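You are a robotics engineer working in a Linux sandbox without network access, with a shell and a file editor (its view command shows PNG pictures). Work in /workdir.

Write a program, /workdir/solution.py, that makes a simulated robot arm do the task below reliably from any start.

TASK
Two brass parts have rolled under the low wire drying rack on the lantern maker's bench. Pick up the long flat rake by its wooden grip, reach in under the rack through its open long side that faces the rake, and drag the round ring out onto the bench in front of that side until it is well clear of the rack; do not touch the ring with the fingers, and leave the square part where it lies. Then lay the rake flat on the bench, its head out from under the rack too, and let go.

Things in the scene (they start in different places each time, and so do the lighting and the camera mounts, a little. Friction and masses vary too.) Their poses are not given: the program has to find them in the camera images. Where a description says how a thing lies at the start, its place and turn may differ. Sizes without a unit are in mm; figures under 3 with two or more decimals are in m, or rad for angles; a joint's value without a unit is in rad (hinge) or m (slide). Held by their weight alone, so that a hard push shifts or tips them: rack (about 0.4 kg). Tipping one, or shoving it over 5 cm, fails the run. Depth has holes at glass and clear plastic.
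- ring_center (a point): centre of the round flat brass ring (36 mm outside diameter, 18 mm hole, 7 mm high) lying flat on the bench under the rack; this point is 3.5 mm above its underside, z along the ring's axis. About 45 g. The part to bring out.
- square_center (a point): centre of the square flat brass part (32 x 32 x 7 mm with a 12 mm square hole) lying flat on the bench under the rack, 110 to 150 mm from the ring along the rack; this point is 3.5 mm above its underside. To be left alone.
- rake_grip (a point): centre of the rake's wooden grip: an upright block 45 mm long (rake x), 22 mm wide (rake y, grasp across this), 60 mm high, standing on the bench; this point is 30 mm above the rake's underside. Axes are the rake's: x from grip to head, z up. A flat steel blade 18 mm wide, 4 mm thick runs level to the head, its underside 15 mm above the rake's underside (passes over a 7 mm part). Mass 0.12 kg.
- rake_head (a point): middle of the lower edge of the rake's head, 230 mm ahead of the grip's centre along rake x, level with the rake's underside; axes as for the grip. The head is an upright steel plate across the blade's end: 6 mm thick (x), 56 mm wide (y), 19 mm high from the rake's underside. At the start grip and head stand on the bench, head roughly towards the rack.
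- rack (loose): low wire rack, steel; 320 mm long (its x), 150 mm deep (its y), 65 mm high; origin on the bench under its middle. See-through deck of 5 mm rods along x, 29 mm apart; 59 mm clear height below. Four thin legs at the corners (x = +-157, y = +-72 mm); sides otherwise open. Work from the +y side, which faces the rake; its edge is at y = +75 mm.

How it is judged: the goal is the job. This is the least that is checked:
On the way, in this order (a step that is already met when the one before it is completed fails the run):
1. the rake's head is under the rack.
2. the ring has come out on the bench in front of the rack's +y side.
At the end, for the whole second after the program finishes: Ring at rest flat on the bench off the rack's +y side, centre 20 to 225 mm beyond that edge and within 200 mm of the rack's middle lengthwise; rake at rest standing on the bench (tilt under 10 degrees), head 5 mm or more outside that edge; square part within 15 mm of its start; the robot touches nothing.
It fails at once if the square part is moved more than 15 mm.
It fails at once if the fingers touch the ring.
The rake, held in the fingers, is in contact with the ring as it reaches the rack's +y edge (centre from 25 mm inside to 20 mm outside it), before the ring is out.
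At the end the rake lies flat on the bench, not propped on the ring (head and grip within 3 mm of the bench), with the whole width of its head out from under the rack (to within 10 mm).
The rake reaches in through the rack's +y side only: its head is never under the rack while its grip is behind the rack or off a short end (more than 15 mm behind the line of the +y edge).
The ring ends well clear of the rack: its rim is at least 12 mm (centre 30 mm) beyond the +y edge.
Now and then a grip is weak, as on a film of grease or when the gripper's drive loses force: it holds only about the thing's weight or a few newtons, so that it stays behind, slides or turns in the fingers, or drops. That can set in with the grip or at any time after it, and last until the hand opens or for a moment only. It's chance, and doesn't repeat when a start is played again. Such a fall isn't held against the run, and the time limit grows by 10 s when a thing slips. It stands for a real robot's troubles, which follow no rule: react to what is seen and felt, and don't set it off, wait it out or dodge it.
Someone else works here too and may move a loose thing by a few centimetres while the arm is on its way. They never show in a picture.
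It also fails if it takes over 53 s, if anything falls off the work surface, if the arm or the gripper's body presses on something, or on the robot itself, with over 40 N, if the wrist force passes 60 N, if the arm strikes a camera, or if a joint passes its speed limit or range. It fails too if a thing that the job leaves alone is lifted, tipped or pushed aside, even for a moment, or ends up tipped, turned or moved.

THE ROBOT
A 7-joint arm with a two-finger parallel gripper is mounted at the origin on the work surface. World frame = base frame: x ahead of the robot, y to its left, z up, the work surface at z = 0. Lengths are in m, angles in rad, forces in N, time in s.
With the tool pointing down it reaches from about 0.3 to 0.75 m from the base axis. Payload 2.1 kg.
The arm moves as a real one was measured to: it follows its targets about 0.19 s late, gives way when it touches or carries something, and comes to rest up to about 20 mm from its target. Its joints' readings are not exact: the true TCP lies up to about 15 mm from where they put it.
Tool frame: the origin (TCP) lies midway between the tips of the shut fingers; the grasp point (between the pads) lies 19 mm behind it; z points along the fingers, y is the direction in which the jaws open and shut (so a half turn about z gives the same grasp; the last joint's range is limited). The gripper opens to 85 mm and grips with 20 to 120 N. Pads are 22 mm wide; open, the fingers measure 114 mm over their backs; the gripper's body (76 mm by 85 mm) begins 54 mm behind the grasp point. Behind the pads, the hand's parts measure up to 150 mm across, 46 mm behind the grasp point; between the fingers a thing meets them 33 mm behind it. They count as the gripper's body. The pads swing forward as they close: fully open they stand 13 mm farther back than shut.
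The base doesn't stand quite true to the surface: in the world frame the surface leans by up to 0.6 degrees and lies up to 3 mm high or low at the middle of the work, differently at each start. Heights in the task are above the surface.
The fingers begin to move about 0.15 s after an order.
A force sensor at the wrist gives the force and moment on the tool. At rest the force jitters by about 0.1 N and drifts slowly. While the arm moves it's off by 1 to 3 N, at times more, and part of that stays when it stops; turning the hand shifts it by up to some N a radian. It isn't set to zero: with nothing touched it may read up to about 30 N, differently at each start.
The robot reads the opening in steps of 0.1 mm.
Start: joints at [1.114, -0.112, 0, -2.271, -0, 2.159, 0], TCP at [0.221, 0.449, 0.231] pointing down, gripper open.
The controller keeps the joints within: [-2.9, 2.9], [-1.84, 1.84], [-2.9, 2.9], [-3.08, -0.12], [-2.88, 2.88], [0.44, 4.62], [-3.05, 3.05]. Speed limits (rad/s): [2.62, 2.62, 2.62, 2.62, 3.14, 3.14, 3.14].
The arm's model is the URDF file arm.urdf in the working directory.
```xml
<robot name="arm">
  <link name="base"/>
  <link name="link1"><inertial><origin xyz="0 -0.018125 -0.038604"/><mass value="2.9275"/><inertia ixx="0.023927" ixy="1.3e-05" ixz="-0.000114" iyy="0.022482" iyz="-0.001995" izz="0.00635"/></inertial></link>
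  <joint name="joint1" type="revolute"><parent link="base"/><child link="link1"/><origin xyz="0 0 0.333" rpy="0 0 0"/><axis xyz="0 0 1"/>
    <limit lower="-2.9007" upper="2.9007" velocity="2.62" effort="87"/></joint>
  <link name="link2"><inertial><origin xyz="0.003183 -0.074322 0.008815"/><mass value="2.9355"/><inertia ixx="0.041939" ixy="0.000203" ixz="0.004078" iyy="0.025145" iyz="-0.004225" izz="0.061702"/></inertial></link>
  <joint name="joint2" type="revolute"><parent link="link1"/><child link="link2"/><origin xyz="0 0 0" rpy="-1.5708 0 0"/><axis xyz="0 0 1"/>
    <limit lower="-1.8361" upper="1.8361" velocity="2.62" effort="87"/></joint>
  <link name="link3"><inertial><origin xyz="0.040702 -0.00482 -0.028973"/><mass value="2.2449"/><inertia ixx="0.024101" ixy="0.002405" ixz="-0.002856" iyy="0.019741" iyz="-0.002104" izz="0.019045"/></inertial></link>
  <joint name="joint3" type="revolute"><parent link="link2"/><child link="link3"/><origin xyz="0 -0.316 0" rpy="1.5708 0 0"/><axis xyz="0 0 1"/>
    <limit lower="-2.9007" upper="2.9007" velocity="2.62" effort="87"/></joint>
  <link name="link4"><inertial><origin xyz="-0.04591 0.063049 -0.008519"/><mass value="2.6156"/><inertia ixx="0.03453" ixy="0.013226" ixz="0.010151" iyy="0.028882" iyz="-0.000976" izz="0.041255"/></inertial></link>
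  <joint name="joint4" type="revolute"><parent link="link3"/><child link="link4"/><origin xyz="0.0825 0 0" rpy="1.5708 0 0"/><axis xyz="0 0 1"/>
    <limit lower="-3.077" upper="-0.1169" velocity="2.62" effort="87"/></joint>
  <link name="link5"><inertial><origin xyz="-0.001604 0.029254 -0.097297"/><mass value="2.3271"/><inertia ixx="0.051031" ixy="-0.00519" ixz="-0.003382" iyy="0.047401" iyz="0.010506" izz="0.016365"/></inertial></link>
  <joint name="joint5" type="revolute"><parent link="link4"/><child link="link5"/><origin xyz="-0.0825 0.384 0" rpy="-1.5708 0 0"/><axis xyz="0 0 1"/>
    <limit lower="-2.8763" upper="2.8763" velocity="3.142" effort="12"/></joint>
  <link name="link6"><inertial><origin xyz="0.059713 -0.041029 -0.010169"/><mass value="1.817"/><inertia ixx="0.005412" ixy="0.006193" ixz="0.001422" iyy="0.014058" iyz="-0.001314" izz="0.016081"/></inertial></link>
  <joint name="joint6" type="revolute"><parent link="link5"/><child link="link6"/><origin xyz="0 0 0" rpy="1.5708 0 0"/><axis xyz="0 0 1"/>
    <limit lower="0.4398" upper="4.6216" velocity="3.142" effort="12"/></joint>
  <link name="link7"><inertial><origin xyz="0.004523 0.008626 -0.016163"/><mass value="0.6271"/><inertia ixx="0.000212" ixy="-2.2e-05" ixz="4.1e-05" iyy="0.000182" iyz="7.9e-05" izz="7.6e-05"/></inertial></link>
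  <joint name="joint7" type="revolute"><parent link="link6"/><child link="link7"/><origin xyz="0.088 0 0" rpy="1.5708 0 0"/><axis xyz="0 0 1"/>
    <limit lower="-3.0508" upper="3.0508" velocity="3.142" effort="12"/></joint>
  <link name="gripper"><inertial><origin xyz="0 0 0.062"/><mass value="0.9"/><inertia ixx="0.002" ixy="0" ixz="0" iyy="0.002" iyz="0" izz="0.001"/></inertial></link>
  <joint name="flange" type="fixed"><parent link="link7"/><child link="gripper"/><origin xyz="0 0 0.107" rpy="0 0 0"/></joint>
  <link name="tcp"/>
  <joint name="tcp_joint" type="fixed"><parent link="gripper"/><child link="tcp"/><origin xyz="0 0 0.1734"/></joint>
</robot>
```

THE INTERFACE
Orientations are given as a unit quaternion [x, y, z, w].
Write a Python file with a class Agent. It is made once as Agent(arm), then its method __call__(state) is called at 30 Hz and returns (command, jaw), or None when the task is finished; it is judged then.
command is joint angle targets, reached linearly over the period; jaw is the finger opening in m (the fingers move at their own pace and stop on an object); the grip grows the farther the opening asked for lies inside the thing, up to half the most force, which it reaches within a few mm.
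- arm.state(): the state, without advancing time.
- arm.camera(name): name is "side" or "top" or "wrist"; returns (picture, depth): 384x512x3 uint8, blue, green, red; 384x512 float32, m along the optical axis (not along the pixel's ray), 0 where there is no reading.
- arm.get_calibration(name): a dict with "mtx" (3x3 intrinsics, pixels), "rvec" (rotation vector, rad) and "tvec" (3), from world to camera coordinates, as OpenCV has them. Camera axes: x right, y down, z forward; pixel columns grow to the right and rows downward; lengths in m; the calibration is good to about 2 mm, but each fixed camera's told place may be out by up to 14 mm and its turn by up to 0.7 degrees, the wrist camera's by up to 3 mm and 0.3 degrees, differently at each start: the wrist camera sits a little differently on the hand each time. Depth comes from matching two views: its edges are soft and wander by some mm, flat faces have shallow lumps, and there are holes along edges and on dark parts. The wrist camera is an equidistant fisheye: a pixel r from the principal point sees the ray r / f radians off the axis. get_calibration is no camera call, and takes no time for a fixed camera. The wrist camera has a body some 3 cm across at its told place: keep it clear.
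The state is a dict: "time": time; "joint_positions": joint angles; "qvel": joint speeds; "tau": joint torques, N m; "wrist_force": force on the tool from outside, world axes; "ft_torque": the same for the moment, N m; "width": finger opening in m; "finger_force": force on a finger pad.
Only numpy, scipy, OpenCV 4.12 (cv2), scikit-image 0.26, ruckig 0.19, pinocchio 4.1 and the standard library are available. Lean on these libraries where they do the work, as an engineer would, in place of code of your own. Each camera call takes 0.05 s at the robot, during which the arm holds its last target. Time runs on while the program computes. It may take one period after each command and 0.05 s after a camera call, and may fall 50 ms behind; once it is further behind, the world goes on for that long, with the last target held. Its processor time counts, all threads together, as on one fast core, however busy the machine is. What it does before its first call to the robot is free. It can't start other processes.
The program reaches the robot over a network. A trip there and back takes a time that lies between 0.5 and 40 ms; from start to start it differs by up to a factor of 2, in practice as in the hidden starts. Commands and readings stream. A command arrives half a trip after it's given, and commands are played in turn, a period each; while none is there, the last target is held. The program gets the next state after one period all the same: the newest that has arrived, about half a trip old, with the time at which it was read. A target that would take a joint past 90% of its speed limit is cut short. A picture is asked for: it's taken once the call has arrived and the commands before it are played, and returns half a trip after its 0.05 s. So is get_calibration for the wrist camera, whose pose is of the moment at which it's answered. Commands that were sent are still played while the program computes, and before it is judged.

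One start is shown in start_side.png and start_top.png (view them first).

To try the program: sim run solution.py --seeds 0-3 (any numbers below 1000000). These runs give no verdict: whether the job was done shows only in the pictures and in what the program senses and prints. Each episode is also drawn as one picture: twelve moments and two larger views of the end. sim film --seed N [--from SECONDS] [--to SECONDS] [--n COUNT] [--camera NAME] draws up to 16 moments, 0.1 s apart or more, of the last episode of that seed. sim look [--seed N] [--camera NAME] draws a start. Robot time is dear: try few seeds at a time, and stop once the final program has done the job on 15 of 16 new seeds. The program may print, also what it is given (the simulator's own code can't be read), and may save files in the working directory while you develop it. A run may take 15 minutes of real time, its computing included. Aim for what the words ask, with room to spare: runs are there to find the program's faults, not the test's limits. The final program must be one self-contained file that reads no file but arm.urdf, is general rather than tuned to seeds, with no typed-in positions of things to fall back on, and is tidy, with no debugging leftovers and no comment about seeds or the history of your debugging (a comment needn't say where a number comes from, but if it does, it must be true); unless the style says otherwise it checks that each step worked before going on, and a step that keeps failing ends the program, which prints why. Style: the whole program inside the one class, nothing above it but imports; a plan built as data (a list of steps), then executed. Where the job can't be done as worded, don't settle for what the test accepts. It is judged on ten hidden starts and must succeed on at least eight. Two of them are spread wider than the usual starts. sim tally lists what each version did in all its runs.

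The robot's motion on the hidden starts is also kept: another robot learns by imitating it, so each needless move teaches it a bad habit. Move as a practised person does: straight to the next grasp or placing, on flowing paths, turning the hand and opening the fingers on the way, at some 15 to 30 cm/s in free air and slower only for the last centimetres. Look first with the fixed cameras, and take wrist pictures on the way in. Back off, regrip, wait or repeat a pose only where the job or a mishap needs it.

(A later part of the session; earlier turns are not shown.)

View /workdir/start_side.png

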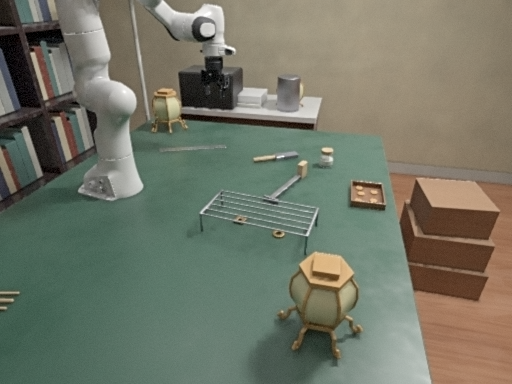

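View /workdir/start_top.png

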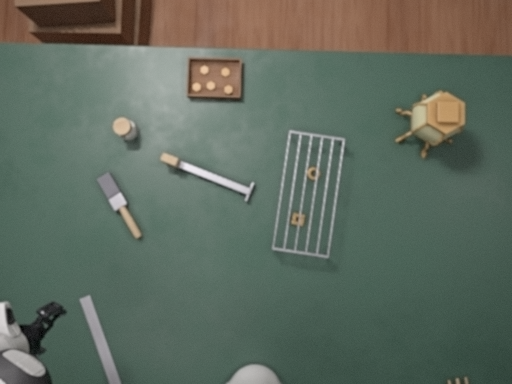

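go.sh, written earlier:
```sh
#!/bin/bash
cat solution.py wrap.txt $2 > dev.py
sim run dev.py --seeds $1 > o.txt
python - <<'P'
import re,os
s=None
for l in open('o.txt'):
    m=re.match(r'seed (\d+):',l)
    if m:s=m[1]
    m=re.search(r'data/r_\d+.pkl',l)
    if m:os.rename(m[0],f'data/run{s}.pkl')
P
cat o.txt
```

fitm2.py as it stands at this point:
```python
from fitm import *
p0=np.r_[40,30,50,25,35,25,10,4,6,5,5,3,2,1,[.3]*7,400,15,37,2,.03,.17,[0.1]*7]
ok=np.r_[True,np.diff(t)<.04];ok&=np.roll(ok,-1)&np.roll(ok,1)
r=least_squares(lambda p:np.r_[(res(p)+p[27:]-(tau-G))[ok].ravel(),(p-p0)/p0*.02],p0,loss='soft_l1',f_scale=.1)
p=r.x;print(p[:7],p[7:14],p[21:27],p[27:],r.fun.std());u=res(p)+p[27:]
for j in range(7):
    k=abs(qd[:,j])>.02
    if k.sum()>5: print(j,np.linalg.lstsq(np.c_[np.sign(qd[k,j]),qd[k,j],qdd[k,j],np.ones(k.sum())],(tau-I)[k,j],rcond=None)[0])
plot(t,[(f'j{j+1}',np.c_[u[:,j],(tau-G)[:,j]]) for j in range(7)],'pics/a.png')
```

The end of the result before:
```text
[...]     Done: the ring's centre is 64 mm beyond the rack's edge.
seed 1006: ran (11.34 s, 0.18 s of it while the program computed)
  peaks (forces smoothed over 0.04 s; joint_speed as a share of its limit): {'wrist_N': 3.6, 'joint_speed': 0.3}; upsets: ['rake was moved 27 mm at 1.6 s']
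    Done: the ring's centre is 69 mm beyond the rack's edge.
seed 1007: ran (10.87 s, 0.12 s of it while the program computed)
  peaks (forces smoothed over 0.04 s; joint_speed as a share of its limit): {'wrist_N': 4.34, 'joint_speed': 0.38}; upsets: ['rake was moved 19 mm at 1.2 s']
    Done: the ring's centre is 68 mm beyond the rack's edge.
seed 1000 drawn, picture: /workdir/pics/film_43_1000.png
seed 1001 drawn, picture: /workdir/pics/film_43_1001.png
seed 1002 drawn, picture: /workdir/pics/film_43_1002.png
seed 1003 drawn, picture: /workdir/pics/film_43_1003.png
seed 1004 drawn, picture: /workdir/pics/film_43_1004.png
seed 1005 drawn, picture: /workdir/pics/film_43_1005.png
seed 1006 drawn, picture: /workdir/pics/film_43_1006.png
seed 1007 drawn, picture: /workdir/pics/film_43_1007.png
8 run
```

```bash
cd /workdir; sim run solution.py --seeds 1008-1015 | tee f2.txt | grep -v 'printed\|drawn'; python - <<'E'
import cv2,glob,numpy as np
o=[]
for s in range(1000,1016):
    im=cv2.imread(sorted(glob.glob(f'pics/film_*_{s}.png'))[-1])[675:]
    t=np.hstack([im[0:300,190:380],im[70:370,740:1120]]);cv2.putText(t,str(s),(195,20),0,.7,(0,255,255),2);o.append(t)
cv2.imwrite('pics/a.png',np.vstack([np.hstack(o[i:i+4]) for i in range(0,16,4)]))
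E
sim film --seed 1002 --from 4.2 --to 9 --n 16 --camera top; sim tally
```

View /workdir/pics/a.png

```text
seed 1008: ran (11.62 s, 0.23 s of it while the program computed)
  peaks (forces smoothed over 0.04 s; joint_speed as a share of its limit): {'wrist_N': 4.93, 'joint_speed': 0.44}; upsets: ['rake was moved 19 mm at 1.7 s']
    Done: the ring's centre is 65 mm beyond the rack's edge.
seed 1009: ran (11.3 s, 0.21 s of it while the program computed)
  peaks (forces smoothed over 0.04 s; joint_speed as a share of its limit): {'wrist_N': 3.3, 'joint_speed': 0.37}; upsets: ['rake was moved 32 mm at 1.8 s']
    Done: the ring's centre is 67 mm beyond the rack's edge.
seed 1010: ran (11.08 s, 0.23 s of it while the program computed)
  peaks (forces smoothed over 0.04 s; joint_speed as a share of its limit): {'wrist_N': 5.17, 'joint_speed': 0.35}
    Done: the ring's centre is 61 mm beyond the rack's edge.
seed 1011: ran (10.89 s, 0.21 s of it while the program computed)
  peaks (forces smoothed over 0.04 s; joint_speed as a share of its limit): {'wrist_N': 4.93, 'joint_speed': 0.25}; upsets: ['rake was moved 32 mm at 1.8 s']
    Done: the ring's centre is 70 mm beyond the rack's edge.
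seed 1012: ran (10.88 s, 0.11 s of it while the program computed)
  peaks (forces smoothed over 0.04 s; joint_speed as a share of its limit): {'wrist_N': 4.08, 'joint_speed': 0.33}
    Done: the ring's centre is 68 mm beyond the rack's edge.
seed 1013: ran (11.39 s, 0.13 s of it while the program computed)
  peaks (forces smoothed over 0.04 s; joint_speed as a share of its limit): {'wrist_N': 2.95, 'joint_speed': 0.35}; upsets: ['rake was moved 30 mm at 1.8 s']
    Done: the ring's centre is 70 mm beyond the rack's edge.
seed 1014: ran (11.51 s, 0.17 s of it while the program computed)
  peaks (forces smoothed over 0.04 s; joint_speed as a share of its limit): {'wrist_N': 4.73, 'joint_speed': 0.34}
    Done: the ring's centre is 67 mm beyond the rack's edge.
seed 1015: ran (10.78 s, 0.09 s of it while the program computed)
  peaks (forces smoothed over 0.04 s; joint_speed as a share of its limit): {'wrist_N': 3.51, 'joint_speed': 0.5}; upsets: ['rake was moved 29 mm at 1.2 s']
    Done: the ring's centre is 68 mm beyond the rack's edge.
8 run
picture: /workdir/pics/part_0_1002.png
versions 1-1: 12 runs
version 2, ident.py: 1 runs, on seeds 0; peak wrist force 2 N, highest fall 0 mm, largest shift of a thing to be left alone 0 mm
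version 3, dev.py: 1 runs, on seeds 0; peak wrist force 6 N, highest fall 0 mm, largest shift of a thing to be left alone 0 mm
version 4, dev.py: 1 runs, on seeds 0; peak wrist force 3 N, highest fall 0 mm, largest shift of a thing to be left alone 0 mm
version 5, dev.py: 6 runs, on seeds 1-6; peak wrist force 7 N, highest fall 2 mm, largest shift of a thing to be left alone 0 mm
version 6, dev.py: 8 runs, on seeds 6-13; peak wrist force 5 N, highest fall 0 mm, largest shift of a thing to be left alone 0 mm
version 7, dev.py: 1 runs, on seeds 9; peak wrist force 4 N, highest fall 0 mm, largest shift of a thing to be left alone 0 mm
version 8, dev.py: 1 runs, on seeds 14; peak wrist force 6 N, highest fall 9 mm, largest shift of a thing to be left alone 0 mm
version 9, dev.py: 1 runs, on seeds 15; peak wrist force 6 N, highest fall 2 mm, largest shift of a thing to be left alone 0 mm
version 10, dev.py: 1 runs, on seeds 16; peak wrist force 4 N, highest fall 0 mm, largest shift of a thing to be left alone 0 mm
version 11, dev.py: 1 runs, on seeds 17; peak wrist force 4 N, highest fall 7 mm, largest shift of a thing to be left alone 0 mm
version 12, dev.py: 1 runs, on seeds 15; peak wrist force 5 N, highest fall 1 mm, largest shift of a thing to be left alone 0 mm
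version 13, solution.py as it stands: 16 runs, on seeds 1000-1015; peak wrist force 12 N, highest fall 0 mm, largest shift of a thing to be left alone 0 mm
```

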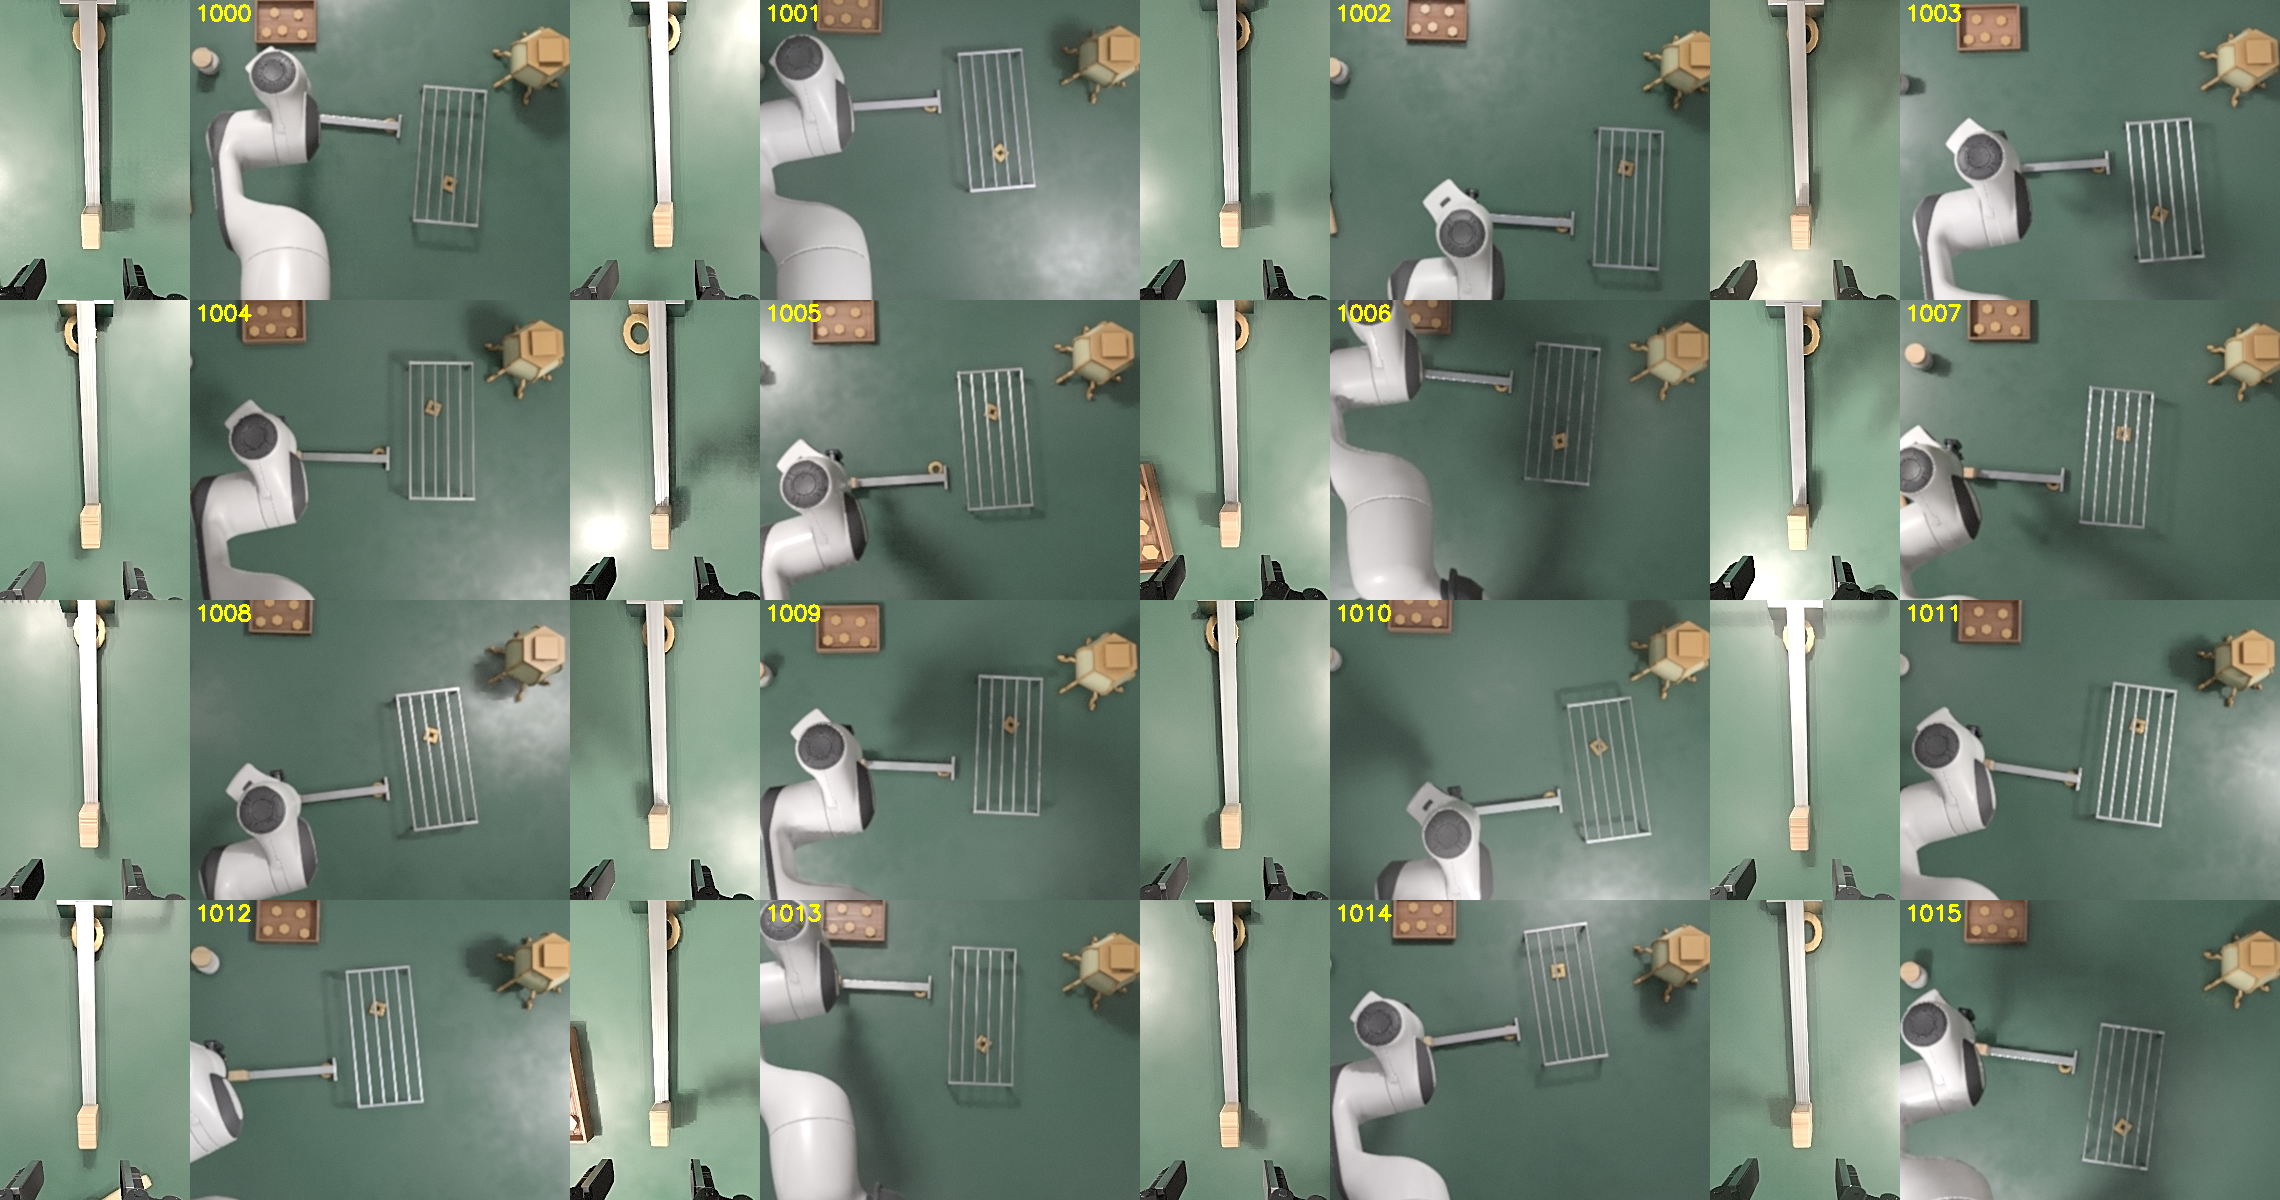

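```bash
cd /workdir; sim film --seed 1005 --from 4.6 --to 8.4 --n 12 --camera top; python - <<'E'
import cv2,glob
f=glob.glob('pics/part_*1005.png')[0];print(cv2.imread(f).shape)
E
```

View /workdir/pics/part_0_1002.png

```text
picture: /workdir/pics/part_1_1005.png
(675, 1200, 3)
```

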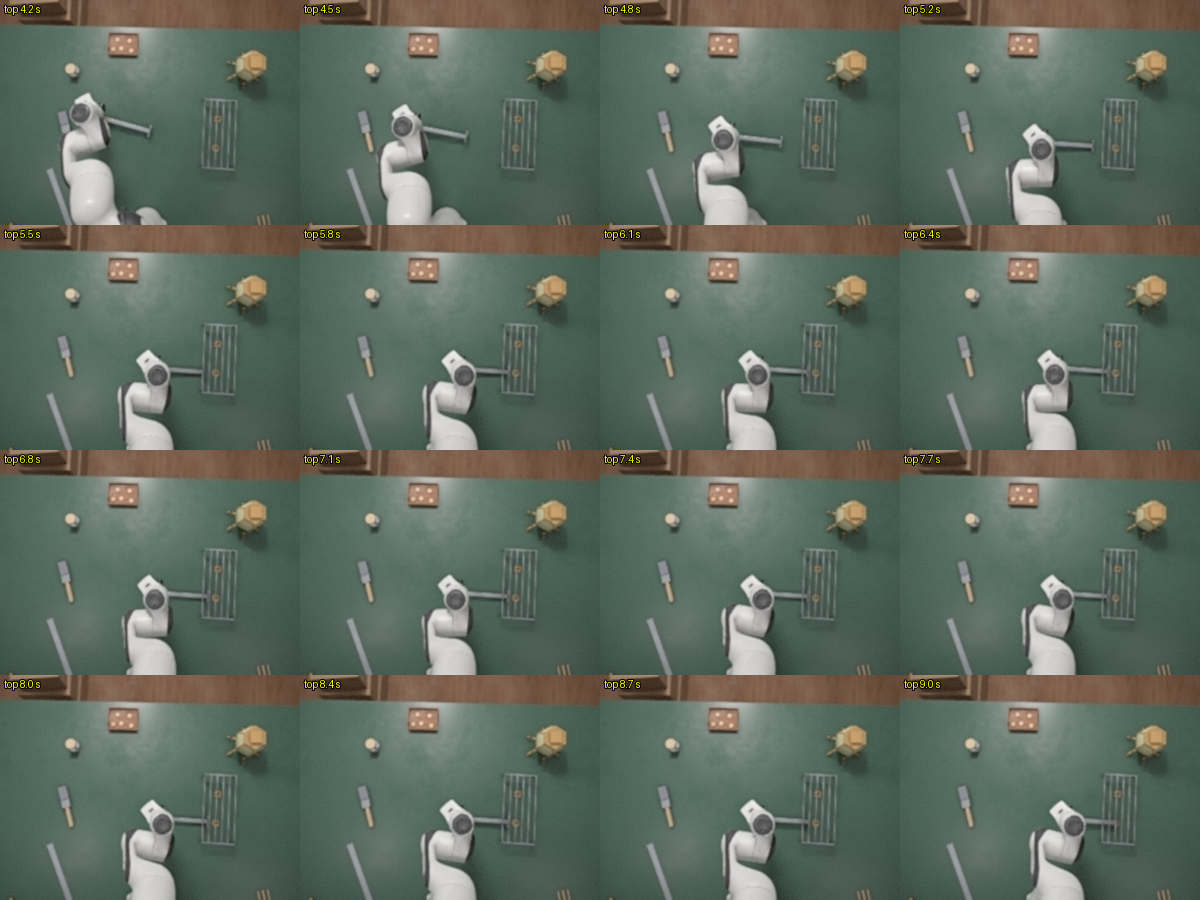

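```bash
cd /workdir; ./go.sh 1005 | grep -v 'data/\|drawn\|printed'; python show.py 1005 | cut -c1-180; python - <<'E'
import pickle,cv2,numpy as np
V=pickle.load(open('data/run1005.pkl','rb'))[2];T=[v for v in V if v[0]=='top']
o=[cv2.putText(cv2.resize(v[2][0][150:270,200:360],None,fx=3.5,fy=3.5,interpolation=cv2.INTER_CUBIC),'%.1f'%v[1],(5,25),0,.8,(0,255,255),2) for v in T[1:7]]
cv2.imwrite('pics/a.png',np.vstack([np.hstack(o[:3]),np.hstack(o[3:6])]))
E
```

View /workdir/pics/a.png

```text
seed 1005: ran (10.57 s, 0.18 s of it while the program computed)
  peaks (forces smoothed over 0.04 s; joint_speed as a share of its limit): {'wrist_N': 3.53, 'joint_speed': 0.35}
    Done: the ring's centre is 63 mm beyond the rack's edge.
1 run
0.02 STEP survey
0.12 STEP approach
1.98   rake head [ 575.8 -133.9    0.2] grip [532.   91.9  -0.4] yaw -79.0 inhand head [ 323.4  159.2 -147.3] grip [  98.5  111.1 -149.4] level 7.0 [-20.8   4.2]
2.50   rake head [ 570.9 -138.5   -0.3] grip [532.8  88.3   0. ] yaw -80.4 inhand head [ 246.3   18.1 -118.2] grip [  16.3   17.3 -119.9] level 4.4 [-20.3  10.5]
3.00 STEP grasp
3.38   top rack [ 545.1 -222.8   41.4] ring [-58.   15.5] sq [69.  -8.5] off [0. 0.] ring in head [ 56.1 -95.1   0.4] c [13.3 43.3 38.4] 39.4
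3.58   rake head [ 568.7 -137.1   -0. ] grip [529.8  89.6  -0. ] yaw -80.3 inhand head [229.   -1.  -19.3] grip [ -1.   -2.1 -18.9] level 6.8 [-19.3   9.7]
3.58 STEP reach_in
3.58   skew 0.0
4.13   rake head [ 568.  -136.1   12.7] grip [529.4  90.7  12.9] yaw -80.3 inhand head [229.1  -0.9 -19.5] grip [ -0.9  -1.8 -19. ] level 7.5 [-18.9   9.7]
4.41   top rack [ 545.1 -222.8   41.4] ring [-57.5  15.5] sq [68.5 -7.9] off [0. 0.] ring in head [ 62.6 -67.7 -20.2] c [13.4 42.9 38.7] 39.4
4.65   rake head [ 504.1 -140.4   22.3] grip [487.3  89.   22.1] yaw -85.8 inhand head [228.9  -0.7 -19.5] grip [ -1.1  -2.  -18.9] level 6.5 [-18.7   7.8]
4.90   top rack [ 545.1 -222.8   41.4] ring [-57.5  15.5] sq [68.5 -8.5] off [0. 0.] ring in head [ 52.2   0.8 -23.3] c [13.5 43.6 39. ] 39.4
5.17   rake head [ 486.7 -204.3   23.8] grip [476.9  25.5  24. ] yaw -87.5 inhand head [228.8  -0.7 -19.6] grip [ -1.2  -1.9 -18.8] level 5.9 [-16.8   9.2]
5.24 STEP drag
5.72   rake head [ 486.8 -245.3   12.9] grip [478.6 -15.5  15.2] yaw -87.9 inhand head [228.8  -1.6 -19.3] grip [ -1.2  -1.4 -19. ] level 4.7 [-15.7   9.6]
6.27   rake head [ 489.4 -239.5    0. ] grip [480.5  -9.7   4.6] yaw -87.8 inhand head [229.1  -1.3 -18.4] grip [ -0.9  -1.7 -18.9] level 5.6 [-15.3  10.6]
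6.74   top rack [ 545.1 -222.8   41.4] ring [-57.   63.6] sq [68.5 -8.5] off [0. 0.] ring in head [-14.2  -0.3  -0. ] c [13.5 43.5 30.8 30.8] 39.4
6.89   rake head [ 486.2 -154.4   -0.1] grip [475.9  75.4   4.7] yaw -87.4 inhand head [229.1  -0.7 -18.7] grip [ -0.9  -2.1 -18.9] level 6.0 [-17.6   7.7]
7.30   top rack [ 544.4 -222.8   41.4] ring [-55.9 133. ] sq [68.6 -8. ] off [0. 0.] ring in head [-14.8  -1.8   0.3] c [13.8 43.4 38.3 17. ] 39.4
7.30 STEP lay_down
7.73 STEP let_go
8.07 STEP withdraw
9.04   rake head [ 484.7 -103.2   -0.4] grip [474.  126.6   0.1] yaw -87.3 inhand head [ 231.2    1.3 -123.2] grip [   1.2    0.2 -123.2] level 6.2 [-19.7   7.8]
9.26   top rack [ 545.1 -222.8   41.4] ring [-56.4 138.2] sq [69.  -8.5] off [0. 0.] ring in head [-16.2  -0.9   0.3] c [13.7 42.1 42.4 42.4] 39.4
```

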